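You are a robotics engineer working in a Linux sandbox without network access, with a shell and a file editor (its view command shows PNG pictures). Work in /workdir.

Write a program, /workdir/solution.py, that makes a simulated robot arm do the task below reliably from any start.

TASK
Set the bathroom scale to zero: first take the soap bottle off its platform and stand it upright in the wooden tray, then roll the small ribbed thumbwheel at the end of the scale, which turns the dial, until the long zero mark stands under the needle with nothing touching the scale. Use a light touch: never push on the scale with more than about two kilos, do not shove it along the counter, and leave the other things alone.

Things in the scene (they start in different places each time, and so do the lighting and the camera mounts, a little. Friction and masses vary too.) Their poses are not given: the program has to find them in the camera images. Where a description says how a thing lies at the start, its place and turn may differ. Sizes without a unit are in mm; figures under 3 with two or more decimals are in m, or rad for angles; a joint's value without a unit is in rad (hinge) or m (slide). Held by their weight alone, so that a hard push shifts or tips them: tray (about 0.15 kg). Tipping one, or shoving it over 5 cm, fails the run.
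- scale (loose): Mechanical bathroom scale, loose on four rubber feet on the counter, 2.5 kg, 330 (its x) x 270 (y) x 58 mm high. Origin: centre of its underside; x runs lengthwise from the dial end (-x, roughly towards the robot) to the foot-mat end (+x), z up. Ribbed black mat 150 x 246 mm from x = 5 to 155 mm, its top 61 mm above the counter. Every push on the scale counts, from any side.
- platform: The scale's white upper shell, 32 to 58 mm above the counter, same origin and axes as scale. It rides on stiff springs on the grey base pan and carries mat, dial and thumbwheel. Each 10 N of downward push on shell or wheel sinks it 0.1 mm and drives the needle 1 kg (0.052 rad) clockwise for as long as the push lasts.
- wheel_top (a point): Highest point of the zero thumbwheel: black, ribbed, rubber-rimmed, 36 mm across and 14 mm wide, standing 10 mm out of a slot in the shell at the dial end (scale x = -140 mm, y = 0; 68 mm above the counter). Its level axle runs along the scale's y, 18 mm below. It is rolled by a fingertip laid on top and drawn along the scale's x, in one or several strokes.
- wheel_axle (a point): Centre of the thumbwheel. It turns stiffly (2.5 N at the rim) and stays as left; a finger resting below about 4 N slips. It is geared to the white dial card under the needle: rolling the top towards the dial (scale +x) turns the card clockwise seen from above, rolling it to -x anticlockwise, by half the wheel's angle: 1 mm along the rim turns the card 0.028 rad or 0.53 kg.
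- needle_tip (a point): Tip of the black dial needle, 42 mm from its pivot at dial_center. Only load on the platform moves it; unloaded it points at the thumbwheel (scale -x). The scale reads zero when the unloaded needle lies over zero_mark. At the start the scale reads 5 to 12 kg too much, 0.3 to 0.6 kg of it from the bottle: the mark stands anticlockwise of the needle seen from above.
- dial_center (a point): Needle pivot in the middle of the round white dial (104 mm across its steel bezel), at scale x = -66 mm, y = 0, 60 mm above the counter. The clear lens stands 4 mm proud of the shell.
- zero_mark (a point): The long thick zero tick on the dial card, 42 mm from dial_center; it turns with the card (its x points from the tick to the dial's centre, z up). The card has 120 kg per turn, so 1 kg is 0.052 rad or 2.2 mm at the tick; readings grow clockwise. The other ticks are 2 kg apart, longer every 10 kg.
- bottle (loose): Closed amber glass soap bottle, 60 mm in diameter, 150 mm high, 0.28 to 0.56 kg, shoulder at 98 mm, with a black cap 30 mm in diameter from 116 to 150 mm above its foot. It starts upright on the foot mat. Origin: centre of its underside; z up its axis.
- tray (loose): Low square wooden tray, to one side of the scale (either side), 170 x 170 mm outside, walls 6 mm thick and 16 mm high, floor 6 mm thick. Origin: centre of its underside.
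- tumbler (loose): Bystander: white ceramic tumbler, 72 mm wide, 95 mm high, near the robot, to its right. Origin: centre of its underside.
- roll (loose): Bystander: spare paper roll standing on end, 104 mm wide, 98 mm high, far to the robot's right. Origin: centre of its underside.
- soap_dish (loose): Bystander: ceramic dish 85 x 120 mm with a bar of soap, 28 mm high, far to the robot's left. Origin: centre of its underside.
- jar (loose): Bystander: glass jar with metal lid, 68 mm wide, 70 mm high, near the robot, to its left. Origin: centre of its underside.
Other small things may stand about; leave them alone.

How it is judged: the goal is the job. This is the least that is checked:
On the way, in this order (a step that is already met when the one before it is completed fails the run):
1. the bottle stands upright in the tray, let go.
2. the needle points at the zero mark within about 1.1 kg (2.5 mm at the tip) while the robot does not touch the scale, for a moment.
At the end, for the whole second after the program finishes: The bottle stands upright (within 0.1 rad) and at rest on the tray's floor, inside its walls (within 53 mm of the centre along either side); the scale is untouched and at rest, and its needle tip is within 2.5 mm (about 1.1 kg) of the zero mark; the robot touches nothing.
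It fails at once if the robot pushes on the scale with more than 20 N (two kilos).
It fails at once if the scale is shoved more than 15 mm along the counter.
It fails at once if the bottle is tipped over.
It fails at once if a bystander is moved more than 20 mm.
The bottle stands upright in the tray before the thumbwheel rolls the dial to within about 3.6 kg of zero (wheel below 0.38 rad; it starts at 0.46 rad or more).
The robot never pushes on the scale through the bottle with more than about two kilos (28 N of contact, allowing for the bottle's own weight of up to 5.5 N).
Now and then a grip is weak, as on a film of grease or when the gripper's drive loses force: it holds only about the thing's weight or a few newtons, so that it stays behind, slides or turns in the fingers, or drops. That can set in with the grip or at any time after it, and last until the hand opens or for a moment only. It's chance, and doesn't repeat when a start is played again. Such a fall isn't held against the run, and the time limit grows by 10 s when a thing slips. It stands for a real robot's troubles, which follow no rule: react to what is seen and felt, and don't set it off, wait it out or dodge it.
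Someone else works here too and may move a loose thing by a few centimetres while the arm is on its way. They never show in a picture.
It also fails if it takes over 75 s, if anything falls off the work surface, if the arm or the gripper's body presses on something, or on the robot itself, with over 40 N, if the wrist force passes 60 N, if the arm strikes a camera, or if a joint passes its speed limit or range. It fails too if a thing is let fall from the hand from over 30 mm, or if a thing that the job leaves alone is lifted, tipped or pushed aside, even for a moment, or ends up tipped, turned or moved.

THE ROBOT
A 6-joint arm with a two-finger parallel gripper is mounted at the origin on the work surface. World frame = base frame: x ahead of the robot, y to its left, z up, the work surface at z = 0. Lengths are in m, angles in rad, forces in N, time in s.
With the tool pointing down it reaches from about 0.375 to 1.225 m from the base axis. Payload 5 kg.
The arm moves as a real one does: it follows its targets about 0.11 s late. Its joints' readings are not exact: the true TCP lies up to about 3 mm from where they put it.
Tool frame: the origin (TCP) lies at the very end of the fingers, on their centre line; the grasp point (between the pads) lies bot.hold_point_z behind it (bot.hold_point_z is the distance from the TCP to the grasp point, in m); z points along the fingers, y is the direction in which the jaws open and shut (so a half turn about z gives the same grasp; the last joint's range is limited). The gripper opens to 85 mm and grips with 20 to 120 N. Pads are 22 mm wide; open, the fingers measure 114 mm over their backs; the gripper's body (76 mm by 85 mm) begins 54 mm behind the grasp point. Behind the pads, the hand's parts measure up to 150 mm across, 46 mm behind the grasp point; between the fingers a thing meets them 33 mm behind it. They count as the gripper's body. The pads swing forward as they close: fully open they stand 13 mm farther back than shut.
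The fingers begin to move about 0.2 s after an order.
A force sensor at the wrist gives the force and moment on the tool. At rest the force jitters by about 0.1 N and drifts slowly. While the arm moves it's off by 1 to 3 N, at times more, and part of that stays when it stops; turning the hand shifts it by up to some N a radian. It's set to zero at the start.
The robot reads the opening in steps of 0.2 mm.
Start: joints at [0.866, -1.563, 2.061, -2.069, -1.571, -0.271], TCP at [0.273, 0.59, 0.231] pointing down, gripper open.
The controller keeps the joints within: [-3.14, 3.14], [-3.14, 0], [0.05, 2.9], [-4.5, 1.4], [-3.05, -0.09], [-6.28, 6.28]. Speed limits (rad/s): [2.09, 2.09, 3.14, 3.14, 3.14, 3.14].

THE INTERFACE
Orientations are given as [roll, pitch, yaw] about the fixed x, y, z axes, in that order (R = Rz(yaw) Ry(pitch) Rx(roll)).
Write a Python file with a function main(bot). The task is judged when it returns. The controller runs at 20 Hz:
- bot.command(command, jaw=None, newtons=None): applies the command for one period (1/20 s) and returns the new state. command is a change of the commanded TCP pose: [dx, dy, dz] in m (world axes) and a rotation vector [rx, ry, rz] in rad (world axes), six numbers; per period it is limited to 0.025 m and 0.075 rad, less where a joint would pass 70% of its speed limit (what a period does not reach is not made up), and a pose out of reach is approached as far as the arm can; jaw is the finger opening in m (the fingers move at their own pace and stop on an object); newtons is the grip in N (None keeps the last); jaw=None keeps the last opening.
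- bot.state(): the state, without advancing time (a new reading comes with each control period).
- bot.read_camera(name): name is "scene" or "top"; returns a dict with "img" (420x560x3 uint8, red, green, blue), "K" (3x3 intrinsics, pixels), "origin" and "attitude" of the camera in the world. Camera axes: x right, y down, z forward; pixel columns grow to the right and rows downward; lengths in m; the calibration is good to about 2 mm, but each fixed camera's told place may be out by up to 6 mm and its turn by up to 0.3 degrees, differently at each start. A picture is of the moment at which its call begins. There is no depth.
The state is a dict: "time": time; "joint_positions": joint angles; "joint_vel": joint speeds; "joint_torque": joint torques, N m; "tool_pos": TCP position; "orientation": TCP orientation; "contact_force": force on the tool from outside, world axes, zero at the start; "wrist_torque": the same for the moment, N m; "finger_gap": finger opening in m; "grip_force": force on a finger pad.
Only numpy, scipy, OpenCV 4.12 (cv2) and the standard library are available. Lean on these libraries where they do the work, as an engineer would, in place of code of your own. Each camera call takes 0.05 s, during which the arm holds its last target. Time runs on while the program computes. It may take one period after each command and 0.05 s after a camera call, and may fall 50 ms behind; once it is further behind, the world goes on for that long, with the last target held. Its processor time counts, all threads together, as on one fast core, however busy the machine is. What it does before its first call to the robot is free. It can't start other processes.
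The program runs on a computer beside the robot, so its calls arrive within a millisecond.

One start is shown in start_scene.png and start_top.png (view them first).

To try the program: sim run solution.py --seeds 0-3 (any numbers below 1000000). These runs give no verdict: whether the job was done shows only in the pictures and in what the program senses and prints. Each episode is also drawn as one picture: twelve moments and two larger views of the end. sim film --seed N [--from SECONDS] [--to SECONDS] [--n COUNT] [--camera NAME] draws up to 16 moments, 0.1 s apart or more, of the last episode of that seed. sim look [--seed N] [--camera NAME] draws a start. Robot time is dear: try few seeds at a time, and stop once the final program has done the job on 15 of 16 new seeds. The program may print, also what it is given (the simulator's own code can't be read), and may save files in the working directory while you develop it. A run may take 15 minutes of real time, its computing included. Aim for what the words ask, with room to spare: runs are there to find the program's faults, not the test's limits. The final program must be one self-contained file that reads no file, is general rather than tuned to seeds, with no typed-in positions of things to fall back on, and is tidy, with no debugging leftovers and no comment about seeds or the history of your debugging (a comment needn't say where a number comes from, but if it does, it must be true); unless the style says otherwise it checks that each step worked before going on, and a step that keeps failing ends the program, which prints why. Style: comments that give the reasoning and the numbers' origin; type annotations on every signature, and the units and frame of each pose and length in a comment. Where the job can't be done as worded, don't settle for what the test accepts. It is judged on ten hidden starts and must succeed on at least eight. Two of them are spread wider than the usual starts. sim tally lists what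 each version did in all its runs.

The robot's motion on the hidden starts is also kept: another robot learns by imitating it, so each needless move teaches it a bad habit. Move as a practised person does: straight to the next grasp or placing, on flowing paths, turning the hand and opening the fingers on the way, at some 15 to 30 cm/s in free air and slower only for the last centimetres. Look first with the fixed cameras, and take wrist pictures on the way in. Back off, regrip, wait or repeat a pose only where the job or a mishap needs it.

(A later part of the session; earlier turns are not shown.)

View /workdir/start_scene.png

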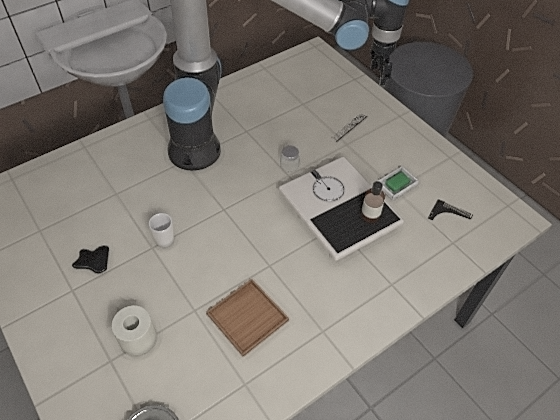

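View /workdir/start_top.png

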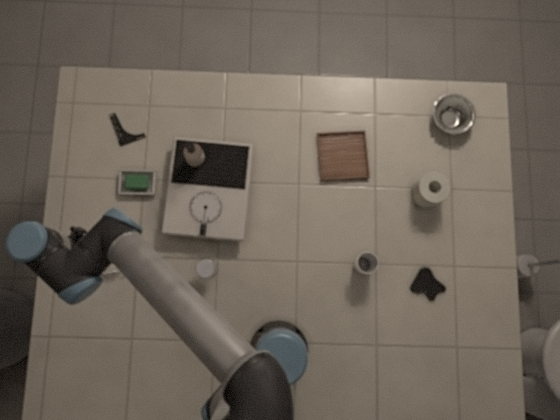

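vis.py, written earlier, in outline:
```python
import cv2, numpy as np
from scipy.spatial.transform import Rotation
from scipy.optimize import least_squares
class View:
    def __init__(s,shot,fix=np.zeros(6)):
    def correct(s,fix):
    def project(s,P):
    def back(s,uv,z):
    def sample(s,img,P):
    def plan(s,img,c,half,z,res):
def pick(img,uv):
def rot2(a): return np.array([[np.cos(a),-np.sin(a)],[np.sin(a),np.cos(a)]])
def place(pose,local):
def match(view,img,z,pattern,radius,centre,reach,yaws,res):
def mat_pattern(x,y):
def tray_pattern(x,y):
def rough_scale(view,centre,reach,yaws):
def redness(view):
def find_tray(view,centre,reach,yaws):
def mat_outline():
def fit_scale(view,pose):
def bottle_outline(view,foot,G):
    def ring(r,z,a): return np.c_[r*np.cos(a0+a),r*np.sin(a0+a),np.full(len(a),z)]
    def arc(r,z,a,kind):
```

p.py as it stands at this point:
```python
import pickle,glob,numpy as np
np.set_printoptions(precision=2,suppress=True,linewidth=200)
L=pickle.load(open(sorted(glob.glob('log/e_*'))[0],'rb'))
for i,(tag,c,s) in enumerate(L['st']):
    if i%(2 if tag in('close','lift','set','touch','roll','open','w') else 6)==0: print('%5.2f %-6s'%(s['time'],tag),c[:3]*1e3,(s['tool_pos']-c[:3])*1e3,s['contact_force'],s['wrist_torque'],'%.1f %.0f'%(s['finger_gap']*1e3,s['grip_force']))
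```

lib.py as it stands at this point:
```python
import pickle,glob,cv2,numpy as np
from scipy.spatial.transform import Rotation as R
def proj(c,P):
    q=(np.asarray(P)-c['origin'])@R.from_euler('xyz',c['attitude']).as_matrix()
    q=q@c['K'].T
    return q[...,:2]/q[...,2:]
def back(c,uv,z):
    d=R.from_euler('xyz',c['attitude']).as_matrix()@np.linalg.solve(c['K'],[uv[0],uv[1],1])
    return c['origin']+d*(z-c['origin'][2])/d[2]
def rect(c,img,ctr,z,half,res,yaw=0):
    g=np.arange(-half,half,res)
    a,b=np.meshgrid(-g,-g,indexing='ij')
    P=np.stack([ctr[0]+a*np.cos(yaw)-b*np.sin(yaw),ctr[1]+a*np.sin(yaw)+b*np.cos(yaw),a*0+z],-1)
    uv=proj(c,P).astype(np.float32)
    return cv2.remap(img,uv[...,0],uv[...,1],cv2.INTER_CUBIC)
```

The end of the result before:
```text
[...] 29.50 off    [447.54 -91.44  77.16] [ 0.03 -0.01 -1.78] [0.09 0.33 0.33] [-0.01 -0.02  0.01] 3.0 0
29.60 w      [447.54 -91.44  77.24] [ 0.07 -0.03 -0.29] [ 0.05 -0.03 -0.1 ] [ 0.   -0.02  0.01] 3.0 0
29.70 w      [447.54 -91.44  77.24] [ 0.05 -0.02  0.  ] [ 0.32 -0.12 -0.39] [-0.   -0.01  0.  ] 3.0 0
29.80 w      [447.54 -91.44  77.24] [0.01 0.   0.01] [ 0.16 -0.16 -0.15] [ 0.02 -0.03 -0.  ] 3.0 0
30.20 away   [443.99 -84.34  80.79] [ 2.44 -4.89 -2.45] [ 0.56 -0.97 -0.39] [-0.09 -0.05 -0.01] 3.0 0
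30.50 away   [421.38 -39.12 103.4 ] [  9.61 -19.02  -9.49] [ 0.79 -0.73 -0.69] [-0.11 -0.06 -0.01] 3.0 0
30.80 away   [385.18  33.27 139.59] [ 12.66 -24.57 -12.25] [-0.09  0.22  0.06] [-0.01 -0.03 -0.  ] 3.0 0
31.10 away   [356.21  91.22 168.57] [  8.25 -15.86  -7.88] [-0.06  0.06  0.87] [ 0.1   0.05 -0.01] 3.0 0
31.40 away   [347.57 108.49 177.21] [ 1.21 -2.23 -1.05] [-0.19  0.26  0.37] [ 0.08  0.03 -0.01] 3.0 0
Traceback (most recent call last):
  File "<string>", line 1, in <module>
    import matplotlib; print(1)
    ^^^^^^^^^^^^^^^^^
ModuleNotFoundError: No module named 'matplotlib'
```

```bash
cd /workdir; cat > p.py <<'E'
import pickle,glob,numpy as np,cv2
from vis import *
np.set_printoptions(precision=2,suppress=True,linewidth=200)
rows=[]
for j,f in enumerate(sorted(glob.glob('log/e_*'))):
  L=pickle.load(open(f,'rb'))
  if j:
   for i,(tag,c,s) in enumerate(L['st']):
    if tag in('close','lift','set','touch','roll','open') and i%(2 if tag=='set' else 5)==0 and (tag!='touch' or c[2]<.07): print('%5.2f %-6s'%(s['time'],tag),c[:3]*1e3,s['contact_force'],s['wrist_torque'],'%.1f %.0f'%(s['finger_gap']*1e3,s['grip_force']))
  r=[]
  for n,tag,st,c in L['im']:
    if n=='scene' and tag in('hover','around','grip','lifted','low','placed','pre','rolled'):
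        u,v=View(c).project(st['tool_pos']-[0,0,.02]).astype(int)
        r.append(cv2.resize(c['img'][v-40:v+40,u-30:u+30],None,fx=4,fy=4,interpolation=cv2.INTER_CUBIC))
  rows.append(np.hstack(r))
cv2.imwrite('a.png',np.vstack(rows)[...,::-1])
E
python3 p.py
```

View /workdir/a.png

```text
 6.45 close  [622.43 335.12 181.  ] [-0.46  0.05  0.03] [ 0.01 -0.01 -0.01] 85.4 0
 6.70 close  [622.43 335.12 181.  ] [-0.45  0.11  0.02] [-0.01  0.01  0.01] 59.0 0
 6.95 close  [622.43 335.12 181.  ] [-0.04 -0.51  1.22] [-0.2  -0.08 -0.  ] 28.5 60
 7.20 close  [622.43 335.12 181.  ] [-0.12 -0.66  1.11] [-0.17 -0.06  0.01] 28.5 60
 7.45 close  [622.43 335.12 181.  ] [ 0.02 -0.59  1.03] [-0.17 -0.07  0.01] 28.5 60
 7.70 close  [622.43 335.12 181.  ] [ 0.01 -0.64  1.03] [-0.17 -0.06 -0.  ] 28.5 60
 8.05 lift   [622.43 335.12 181.98] [-0.05 -0.   -1.14] [-0.08 -0.1   0.01] 28.5 60
 8.30 lift   [622.43 335.12 191.  ] [-0.61  0.34 -4.  ] [ 0.01  0.   -0.01] 28.5 59
 8.55 lift   [622.43 335.12 200.02] [-0.39  0.36 -3.83] [ 0.01 -0.01  0.01] 28.5 59
13.85 set    [ 587.5 -130.   131.6] [-0.1   0.2  -3.98] [ 0.01  0.   -0.  ] 28.5 59
13.95 set    [ 587.5 -130.   130.8] [-0.24  0.16 -3.99] [ 0.01 -0.01  0.01] 28.5 59
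14.05 set    [ 587.5 -130.   130. ] [-0.03  0.08 -3.91] [ 0.01 -0.01  0.  ] 28.5 59
14.15 set    [ 587.5 -130.   129.2] [ 0.06  0.12 -3.97] [0.02 0.   0.01] 28.5 59
14.25 set    [ 587.5 -130.   128.4] [-0.12  0.09 -3.75] [ 0.01 -0.01  0.  ] 28.5 59
14.35 set    [ 587.5 -130.   127.6] [-0.23  0.03 -3.93] [ 0.01 -0.02 -0.02] 28.5 59
14.45 set    [ 587.5 -130.   126.8] [-0.67  0.27 -4.17] [0.   0.01 0.  ] 28.5 59
14.55 set    [ 587.5 -130.   126. ] [-0.39  0.24 -4.22] [ 0.01 -0.    0.  ] 28.5 59
15.10 open   [ 587.5 -130.   125.6] [-1.31  0.66  6.27] [0.49 0.46 0.02] 28.5 60
15.35 open   [ 587.5 -130.   125.6] [-0.12  0.22  0.1 ] [ 0.01 -0.    0.  ] 64.0 0
15.60 open   [ 587.5 -130.   125.6] [-0.2   0.09 -0.05] [0. 0. 0.] 70.0 0
15.85 open   [ 587.5 -130.   125.6] [-0.13  0.25  0.13] [ 0.01  0.01 -0.  ] 70.0 0
23.75 touch  [443.63 282.9   69.7 ] [-0.16  0.22  0.23] [ 0. -0. -0.] 3.0 0
24.00 touch  [443.63 282.9   69.2 ] [-0.07  0.48  0.23] [-0.02 -0.01  0.03] 3.0 0
24.25 touch  [443.63 282.9   68.7 ] [-0.09  0.14  0.32] [0.   0.02 0.  ] 3.0 0
24.50 touch  [443.63 282.9   68.2 ] [-0.13  0.23  0.06] [ 0.    0.01 -0.  ] 3.0 0
24.75 touch  [443.63 282.9   67.7 ] [-0.23  0.27  0.75] [-0.01  0.02 -0.  ] 3.0 0
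25.00 touch  [443.63 282.9   67.2 ] [-2.1  -0.55  5.41] [-0.18  0.58 -0.02] 3.0 3
25.85 roll   [444.63 283.02  67.05] [-2.99 -0.92  8.62] [-0.41  0.86 -0.02] 3.0 4
26.20 roll   [445.87 283.17  67.04] [-3.01 -1.44  8.99] [-0.51  0.76 -0.03] 3.0 5
26.50 roll   [447.11 283.32  67.03] [-3.01 -1.69  9.04] [-0.56  0.76 -0.03] 3.0 5
26.80 roll   [448.35 283.47  67.03] [-3.14 -2.03  9.57] [-0.57  0.76 -0.03] 3.0 5
27.10 roll   [449.59 283.63  67.04] [-2.97 -1.98  9.26] [-0.58  0.77 -0.02] 3.0 5
27.45 roll   [450.83 283.78  67.04] [-2.82 -1.77  8.97] [-0.59  0.78  0.01] 3.0 5
27.75 roll   [452.07 283.93  67.03] [-3.08 -1.83  9.52] [-0.6   0.79 -0.  ] 3.0 5
28.05 roll   [453.31 284.08  67.04] [-2.76 -1.77  9.47] [-0.61  0.82 -0.02] 3.0 5
28.35 roll   [454.55 284.23  67.04] [-2.69 -2.01  9.44] [-0.63  0.81 -0.03] 3.0 5
28.70 roll   [455.79 284.39  67.05] [-2.76 -2.13  9.07] [-0.62  0.81 -0.  ] 3.0 5
29.00 roll   [457.03 284.54  67.04] [-2.48 -1.7   8.9 ] [-0.58  0.77  0.01] 3.0 5
 6.45 close  [ 642.96 -274.85  181.  ] [-0.24 -0.13  0.24] [ 0.01 -0.01  0.  ] 85.4 0
 6.70 close  [ 642.96 -274.85  181.  ] [-0.11 -0.15  0.16] [ 0. -0. -0.] 59.0 0
 6.95 close  [ 642.96 -274.85  181.  ] [-0.36 -1.05  1.54] [-0.26  0.02 -0.01] 28.5 60
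 7.20 close  [ 642.96 -274.85  181.  ] [-0.35 -0.94  1.39] [-0.19  0.01 -0.03] 28.5 60
 7.45 close  [ 642.96 -274.85  181.  ] [-0.44 -0.76  1.29] [-0.18  0.01 -0.01] 28.5 60
 7.70 close  [ 642.96 -274.85  181.  ] [-0.36 -0.55  1.26] [-0.19  0.   -0.01] 28.5 60
 8.05 lift   [ 642.96 -274.85  181.98] [-0.22 -0.75 -0.72] [-0.25 -0.02 -0.  ] 28.5 60
 8.30 lift   [ 642.96 -274.85  191.  ] [-0.28  0.17 -3.47] [ 0.01 -0.   -0.02] 28.5 60
 8.55 lift   [ 642.96 -274.85  200.02] [ 0.13 -0.07 -3.36] [0.01 0.   0.  ] 28.5 60
13.85 set    [597.5 297.5 131.6] [-0.28 -0.38 -3.06] [0.02 0.   0.01] 28.5 60
13.95 set    [597.5 297.5 130.8] [-0.17 -0.14 -3.22] [ 0.02  0.   -0.  ] 28.5 60
14.05 set    [597.5 297.5 130. ] [ 0.03 -0.1  -3.16] [ 0.01 -0.01  0.01] 28.5 60
14.15 set    [597.5 297.5 129.2] [ 0.05 -0.13 -3.24] [ 0.02 -0.    0.01] 28.5 60
14.25 set    [597.5 297.5 128.4] [ 0.03 -0.08 -3.31] [ 0.02 -0.01  0.03] 28.5 60
14.35 set    [597.5 297.5 127.6] [-0.14 -0.14 -3.32] [ 0.02 -0.01  0.  ] 28.5 60
14.45 set    [597.5 297.5 126.8] [ 0.01 -0.06 -3.26] [ 0.01  0.   -0.01] 28.5 60
14.55 set    [597.5 297.5 126. ] [-0.25 -0.06 -3.45] [ 0.01 -0.02  0.01] 28.5 60
15.10 open   [597.5 297.5 125.6] [-1.7  -1.59  7.14] [-0.46  0.53  0.  ] 28.5 61
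15.35 open   [597.5 297.5 125.6] [-0.35 -0.07 -0.17] [-0.   -0.01 -0.01] 63.8 0
15.60 open   [597.5 297.5 125.6] [-0.27 -0.15 -0.01] [ 0.    0.   -0.01] 70.0 0
15.85 open   [597.5 297.5 125.6] [-0.23 -0.15  0.13] [0.01 0.01 0.01] 70.0 0
23.75 touch  [ 464.88 -140.28   69.7 ] [-0.07 -0.24  0.43] [ 0.01 -0.01  0.  ] 3.0 0
24.00 touch  [ 464.88 -140.28   69.2 ] [-0.25 -0.28  0.29] [-0.01  0.02 -0.01] 3.0 0
24.25 touch  [ 464.88 -140.28   68.7 ] [-0.07 -0.2   0.28] [0.   0.   0.02] 3.0 0
24.50 touch  [ 464.88 -140.28   68.2 ] [-0.11 -0.37  0.34] [-0.    0.   -0.01] 3.0 0
24.75 touch  [ 464.88 -140.28   67.7 ] [-0.22 -0.31  0.24] [ 0.   -0.01  0.01] 3.0 0
25.00 touch  [ 464.88 -140.28   67.2 ] [-0.95  0.41  3.15] [0.12 0.24 0.03] 3.0 1
25.85 roll   [ 465.12 -140.37   66.79] [-2.96  1.7   8.08] [ 0.51  0.76 -0.02] 3.0 4
26.15 roll   [ 466.3  -140.77   66.8 ] [-3.33  2.59 10.01] [ 0.77  0.94 -0.02] 3.0 5
26.45 roll   [ 467.48 -141.18   66.86] [-3.14  2.37 10.4 ] [ 0.77  0.8  -0.01] 3.0 5
26.75 roll   [ 468.66 -141.59   66.92] [-2.72  2.11 10.47] [ 0.76  0.67 -0.01] 3.0 5
27.10 roll   [ 469.85 -142.     66.98] [-2.45  2.1   9.9 ] [ 0.65  0.62 -0.01] 3.0 5
27.40 roll   [ 471.03 -142.41   67.02] [-2.82  1.93  9.77] [ 0.62  0.64 -0.01] 3.0 5
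27.70 roll   [ 472.21 -142.82   67.05] [-2.62  1.75  9.54] [ 0.59  0.65 -0.02] 3.0 5
28.00 roll   [ 473.39 -143.22   67.07] [-2.39  2.02  9.14] [ 0.58  0.67 -0.01] 3.0 5
28.35 roll   [ 474.57 -143.63   67.08] [-2.46  1.83  9.28] [ 0.58  0.7  -0.03] 3.0 5
28.65 roll   [ 475.75 -144.04   67.08] [-2.26  1.74  9.1 ] [ 0.56  0.71 -0.01] 3.0 5
28.95 roll   [ 476.93 -144.45   67.1 ] [-2.45  1.77  9.27] [ 0.56  0.74 -0.02] 3.0 5
29.25 roll   [ 478.12 -144.86   67.11] [-2.52  1.6   9.06] [ 0.55  0.74 -0.02] 3.0 4
```

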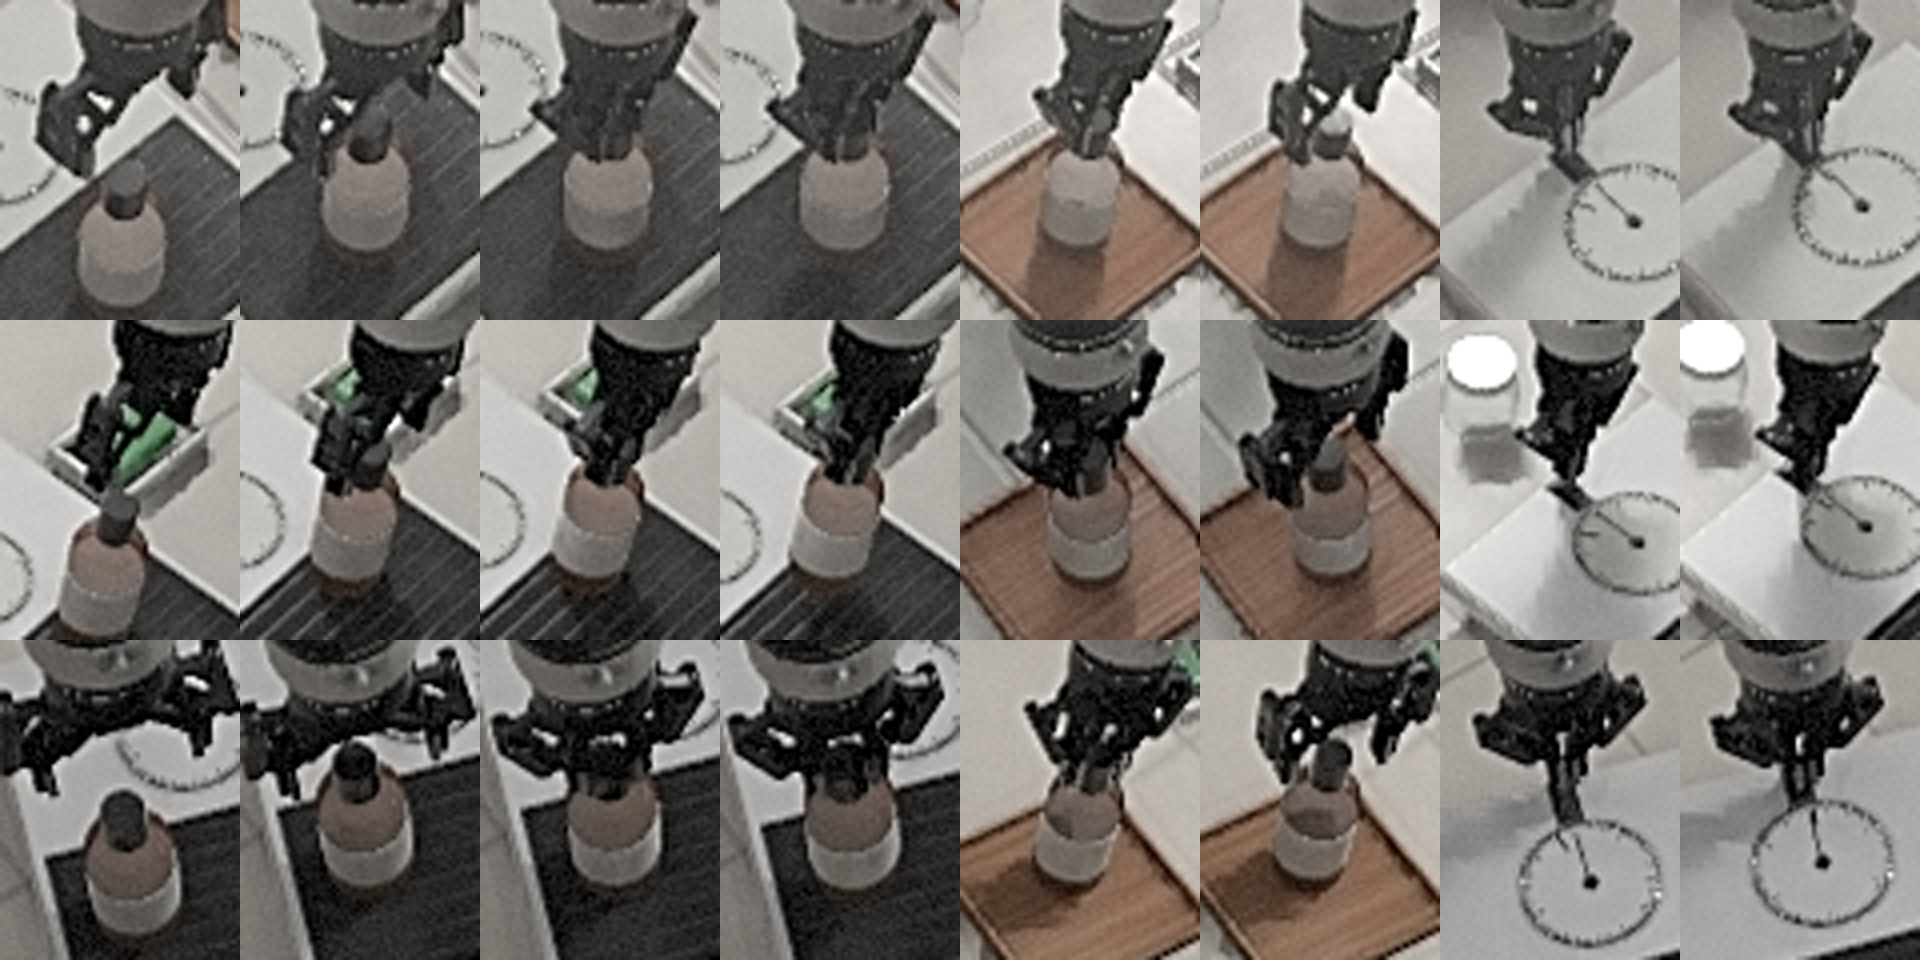

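```bash
cd /workdir; cat > c.py <<'E'
import pickle,glob,numpy as np,cv2
from vis import *
np.set_printoptions(precision=2,suppress=True,linewidth=200)
rows=[]
for j,f in enumerate(sorted(glob.glob('log/e_*'))):
  L=pickle.load(open(f,'rb'))
  for cam in('scene','top'):
    r=[]
    for n,tag,st,c in L['im']:
      if n==cam and tag in('start','hover','grip','low','above','pre','end'):
        v=View(c);u,w=v.project(st['tool_pos']+[0,0,.37]).astype(int)
        b=(v.rgb[...,2]-v.rgb[...,0])/(v.rgb[...,2]+v.rgb[...,0]+20)
        im=np.pad(c['img'],((200,200),(200,200),(0,0)))[w+165:w+235,u+165:u+235]
        b=np.pad(b,200)[w+165:w+235,u+165:u+235]
        r.append(cv2.resize(np.hstack([im,np.dstack([(b*600+100).clip(0,255).astype(np.uint8)]*3)]),None,fx=2,fy=2))
    rows.append(np.hstack(r))
cv2.imwrite('a.png',np.vstack(rows)[...,::-1])
E
python3 c.py
```

View /workdir/a.png

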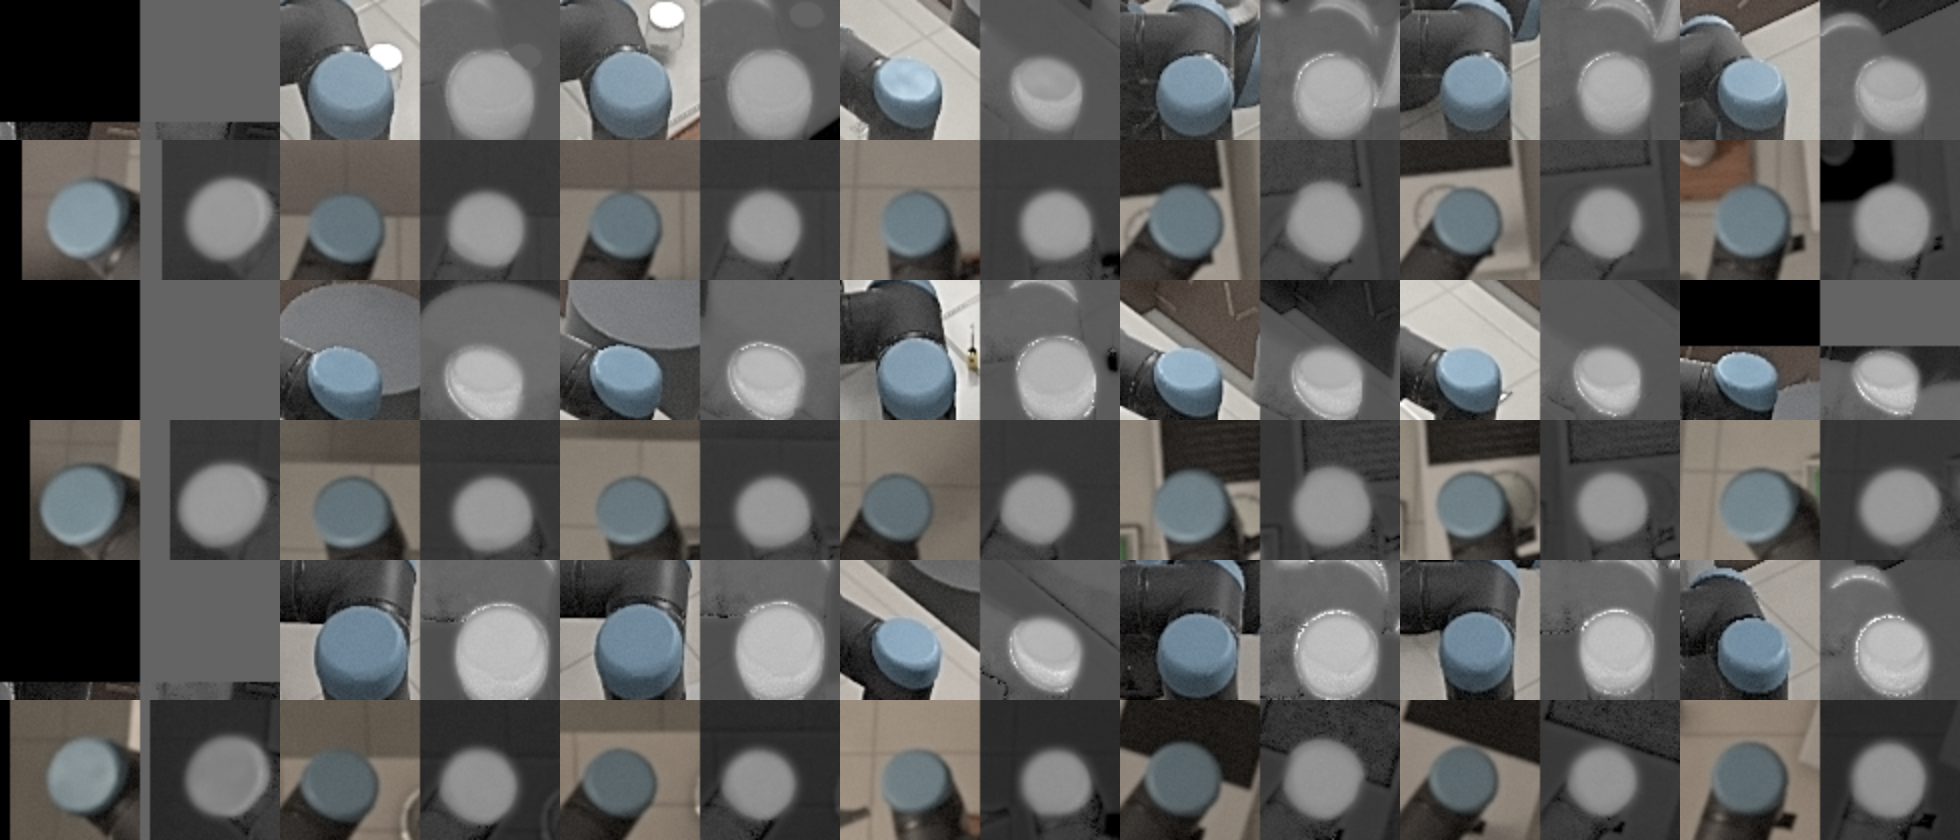

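```bash
cd /workdir; cat >> vis.py <<'E'
def cap_pixel(v,P):
    u=v.project(P); r=.046*v.K[0,0]/((P-v.origin)@v.rot[:,2]); n=int(r*1.8)
    c=np.round(u).astype(int)
    x0,y0=max(c[0]-n,0),max(c[1]-n,0)
    a=v.rgb[y0:max(c[1]+n,0),x0:max(c[0]+n,0)]
    if min(a.shape[:2])<r: return None
    a=cv2.resize(a,None,fx=3,fy=3,interpolation=cv2.INTER_LINEAR)
    m=((a[...,2]-a[...,0])>.06*(a[...,2]+a[...,0])+4).astype(np.uint8)
    m=cv2.morphologyEx(m,cv2.MORPH_OPEN,cv2.getStructuringElement(cv2.MORPH_ELLIPSE,(15,15)))
    k,lab,stats,cen=cv2.connectedComponentsWithStats(m)
    if k<2: return None
    i=1+stats[1:,4].argmax(); x,y,w,h,area=stats[i]
    if x==0 or y==0 or x+w==m.shape[1] or y+h==m.shape[0]: return None
    return (cen[i]+.5)/3-.5+[x0,y0],area/9/(np.pi*r*r)
E
cat > c.py <<'E'
import pickle,glob,numpy as np,cv2
from vis import *
np.set_printoptions(precision=2,suppress=True,linewidth=200)
obs=[];marks=[]
fs=sorted(glob.glob('log/e_*'))
for j,f in enumerate(fs):
  L=pickle.load(open(f,'rb')); m=[]
  for n,tag,st,c in L['im']:
      v=View(c)
      if tag=='start':
        sc,q=rough_scale(v,np.array([.7,0]),[.35,.6],np.arange(-.9,.91,.1))
        pose=fit_scale(v,np.r_[q[:2]-rot2(q[2])@[.08,0],q[2]])[0]
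        m.append((v,v.project(place(pose,[[.005,-.123,.06],[.005,.123,.06],[.155,0,.06]]))))
      if tag in('start','mov','hover','grip','overtray','low','above','pre','end'):
        o=cap_pixel(v,st['tool_pos']+[0,0,.35])
        if o: obs.append((j,int(n=='top'),tag,st,v,*o))
  marks.append(m)
def res(x,show=False):
    g=x[:4];out=[];F=x[4:].reshape(-1,2,6)*[.003,.003,.003,.0026,.0026,.0026]
    for j,c,tag,st,v,uv,ar in obs:
        v.correct(F[j,c]); P=st['tool_pos']+np.r_[rot2(st['joint_positions'][0])@g[:2],g[2+c]]
        e=v.project(P)-uv; out+=list(e/.4)
        if show: print(j,c,tag,e,round(ar,2))
    for j,m in enumerate(marks):
        W=[]
        for c,(v,uv) in enumerate(m): v.correct(F[j,c]); W.append(v.back(uv,.06))
        out+=list((W[0]-W[1])[:,:2].ravel()/.0007)
        if show: print(j,(W[0]-W[1])[:,:2].ravel()*1e3,W[0].mean(0)*1e3,x[4:].reshape(-1,2,6)[j])
    return np.r_[out,x[4:]]
s=least_squares(res,np.r_[0,0,.35,.35,np.zeros(12*len(fs))],loss='soft_l1');res(s.x,1);print(s.x[:4]*1e3)
for m in marks:
    W=[]
    for v,uv in m: v.correct(np.zeros(6)); W.append(v.back(uv,.06).mean(0))
    print(np.mean(W,0)*1e3)
E
python3 c.py
```

```text
0 1 start [0.09 0.06] 0.76
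0 0 mov [0.11 0.19] 0.91
0 1 mov [0.09 0.27] 0.67
0 0 hover [ 0.03 -0.04] 0.92
0 1 hover [0.05 0.27] 0.67
0 0 grip [-0.07 -0.05] 0.93
0 1 grip [ 0.25 -0.03] 0.66
0 0 overtray [-0.5  -0.21] 0.89
0 1 overtray [-0.   0.1] 0.7
0 0 low [-0.43  0.07] 0.87
0 1 low [-0.21 -0.01] 0.69
0 0 above [ 0.57 -0.15] 1.02
0 1 above [0.24 0.48] 0.72
0 0 pre [0.55 0.19] 0.99
0 1 pre [ 0.14 -0.28] 0.69
0 0 end [0.42 0.16] 0.94
0 1 end [-0.28 -0.49] 0.73
1 1 start [ 0.24 -0.01] 0.71
1 0 mov [-0.15  0.21] 0.98
1 1 mov [ 0.06 -0.09] 0.61
1 0 hover [-0.15  0.12] 0.98
1 1 hover [ 0.02 -0.11] 0.61
1 0 grip [-0.31  0.69] 1.02
1 1 grip [ 0.18 -0.27] 0.6
1 0 overtray [-0.07 -0.67] 1.04
1 1 overtray [0.02 0.02] 0.59
1 0 low [ 0.01 -0.32] 1.05
1 1 low [0.12 0.02] 0.58
1 0 above [ 0.11 -0.61] 0.96
1 1 above [-0.17  0.16] 0.67
1 0 pre [ 0.43 -0.49] 0.96
1 1 pre [-0.07 -0.53] 0.62
1 0 end [-0.22 -0.07] 0.85
1 1 end [-0.2  -0.17] 0.66
2 0 mov [-0.07  0.08] 1.09
2 1 mov [4.9 4.7] 0.1
2 0 hover [-0.11 -0.19] 1.09
2 1 hover [5.61 3.65] 0.12
2 0 grip [-0.02  0.06] 1.1
2 1 grip [3.4  6.18] 0.08
2 0 overtray [-0.5   0.13] 1.02
2 0 low [ 0.36 -0.72] 0.95
2 1 low [-3.4  3.2] 0.02
2 0 above [0.47 0.29] 1.13
2 1 above [-0.65 -0.61] 0.46
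2 0 pre [0.27 0.64] 1.11
2 1 pre [ 0.26 -1.15] 0.36
2 0 end [ 0.43 -0.16] 1.07
2 1 end [-0.2  -0.83] 0.46
0 [ 0.24  0.42  0.17 -0.37 -0.03  0.35] [634.69 -74.6   60.  ] [[-0.2   0.31 -1.56 -1.71  0.38 -0.48]
 [-0.42 -0.88 -1.81  0.18 -0.42 -0.02]]
1 [-0.32  0.1  -0.32 -0.25 -0.13  0.22] [641.97 300.3   60.  ] [[-3.6  -0.22  0.57 -1.24  0.2  -1.87]
 [ 1.9  -1.68  0.04 -0.96  0.78 -1.72]]
2 [ 0.33  0.17 -0.01 -0.2   0.26  0.82] [ 649.91 -214.45   60.  ] [[-0.09 -0.47 -0.09 -3.36  1.11 -2.44]
 [-3.44 -2.01  0.01  1.01 -0.46 -3.44]]
[ -3.37  -1.23 323.86 326.76]
[634.37 -70.51  60.  ]
[644.13 307.48  60.  ]
[ 655.81 -206.26   60.  ]
```

```bash
cd /workdir; cat > d.py <<'E'
import pickle,glob
from vis import *
from lib import rect
np.set_printoptions(precision=2,suppress=True,linewidth=200)
# straightness of counter edges
for f in sorted(glob.glob('data/s*.pkl')):
    d=pickle.load(open(f,'rb'))
    for n in('scene','top'):
        sh=dict(d[n][0]); sh['img']=np.mean([x['img'] for x in d[n]],0); v=View(sh)
        if f.find('s000')>0: cv2.imwrite(n+'.png',v.plan(v.rgb,[.4,0],[.8,1],0,.002)[::-1,::-1,::-1].astype(np.uint8))
        ys=np.linspace(-.65,.65,14); s=np.arange(.85,1.1,.0005)
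        P=np.zeros((14,len(s),3));P[...,0]=s;P[...,1]=ys[:,None]
        p=cv2.GaussianBlur(v.sample(v.grey,P),(0,0),sigmaX=3,sigmaY=.01)
        print(n,s[np.gradient(p,axis=1).argmin(1)]*1e3)
cv2.imwrite('a.png',np.hstack([cv2.imread('scene.png'),cv2.imread('top.png')]))
E
python3 d.py
```

View /workdir/a.png

```text
scene [1041.5  871.   995.5 1009.5  954.5  954.5 1026.  1026.5  954.   960.5  978.5  960.5  959.   953.5]
top [954.5 953.5 954.5 953.5 953.5 952.  953.  953.  951.  952.5 952.5 952.5 951.5 951.5]
scene [1011.   860.  1071.5  972.   948.5  948.   947.   948.   948.5  947.   947.5  947.5  947.   948. ]
top [956.  889.5 956.  956.5 957.5 956.  957.  957.  957.5 958.  957.5 959.  958.  958.5]
scene [1037.5  880.5 1096.   992.   957.5  957.5  958.   957.5  957.5  957.5  982.5  966.   956.   956.5]
top [947.  945.5 946.5 945.  948.  947.  948.  947.5 947.5 948.  948.5 948.5 949.  948. ]
scene [1047.5  879.   914.5 1010.5  950.   951.   951.   951.   951.   951.   981.5  960.   959.5  951. ]
top [950.5 949.5 949.5 950.5 950.5 951.5 952.  953.5 953.  954.5 954.  953.5 953.  952. ]
```

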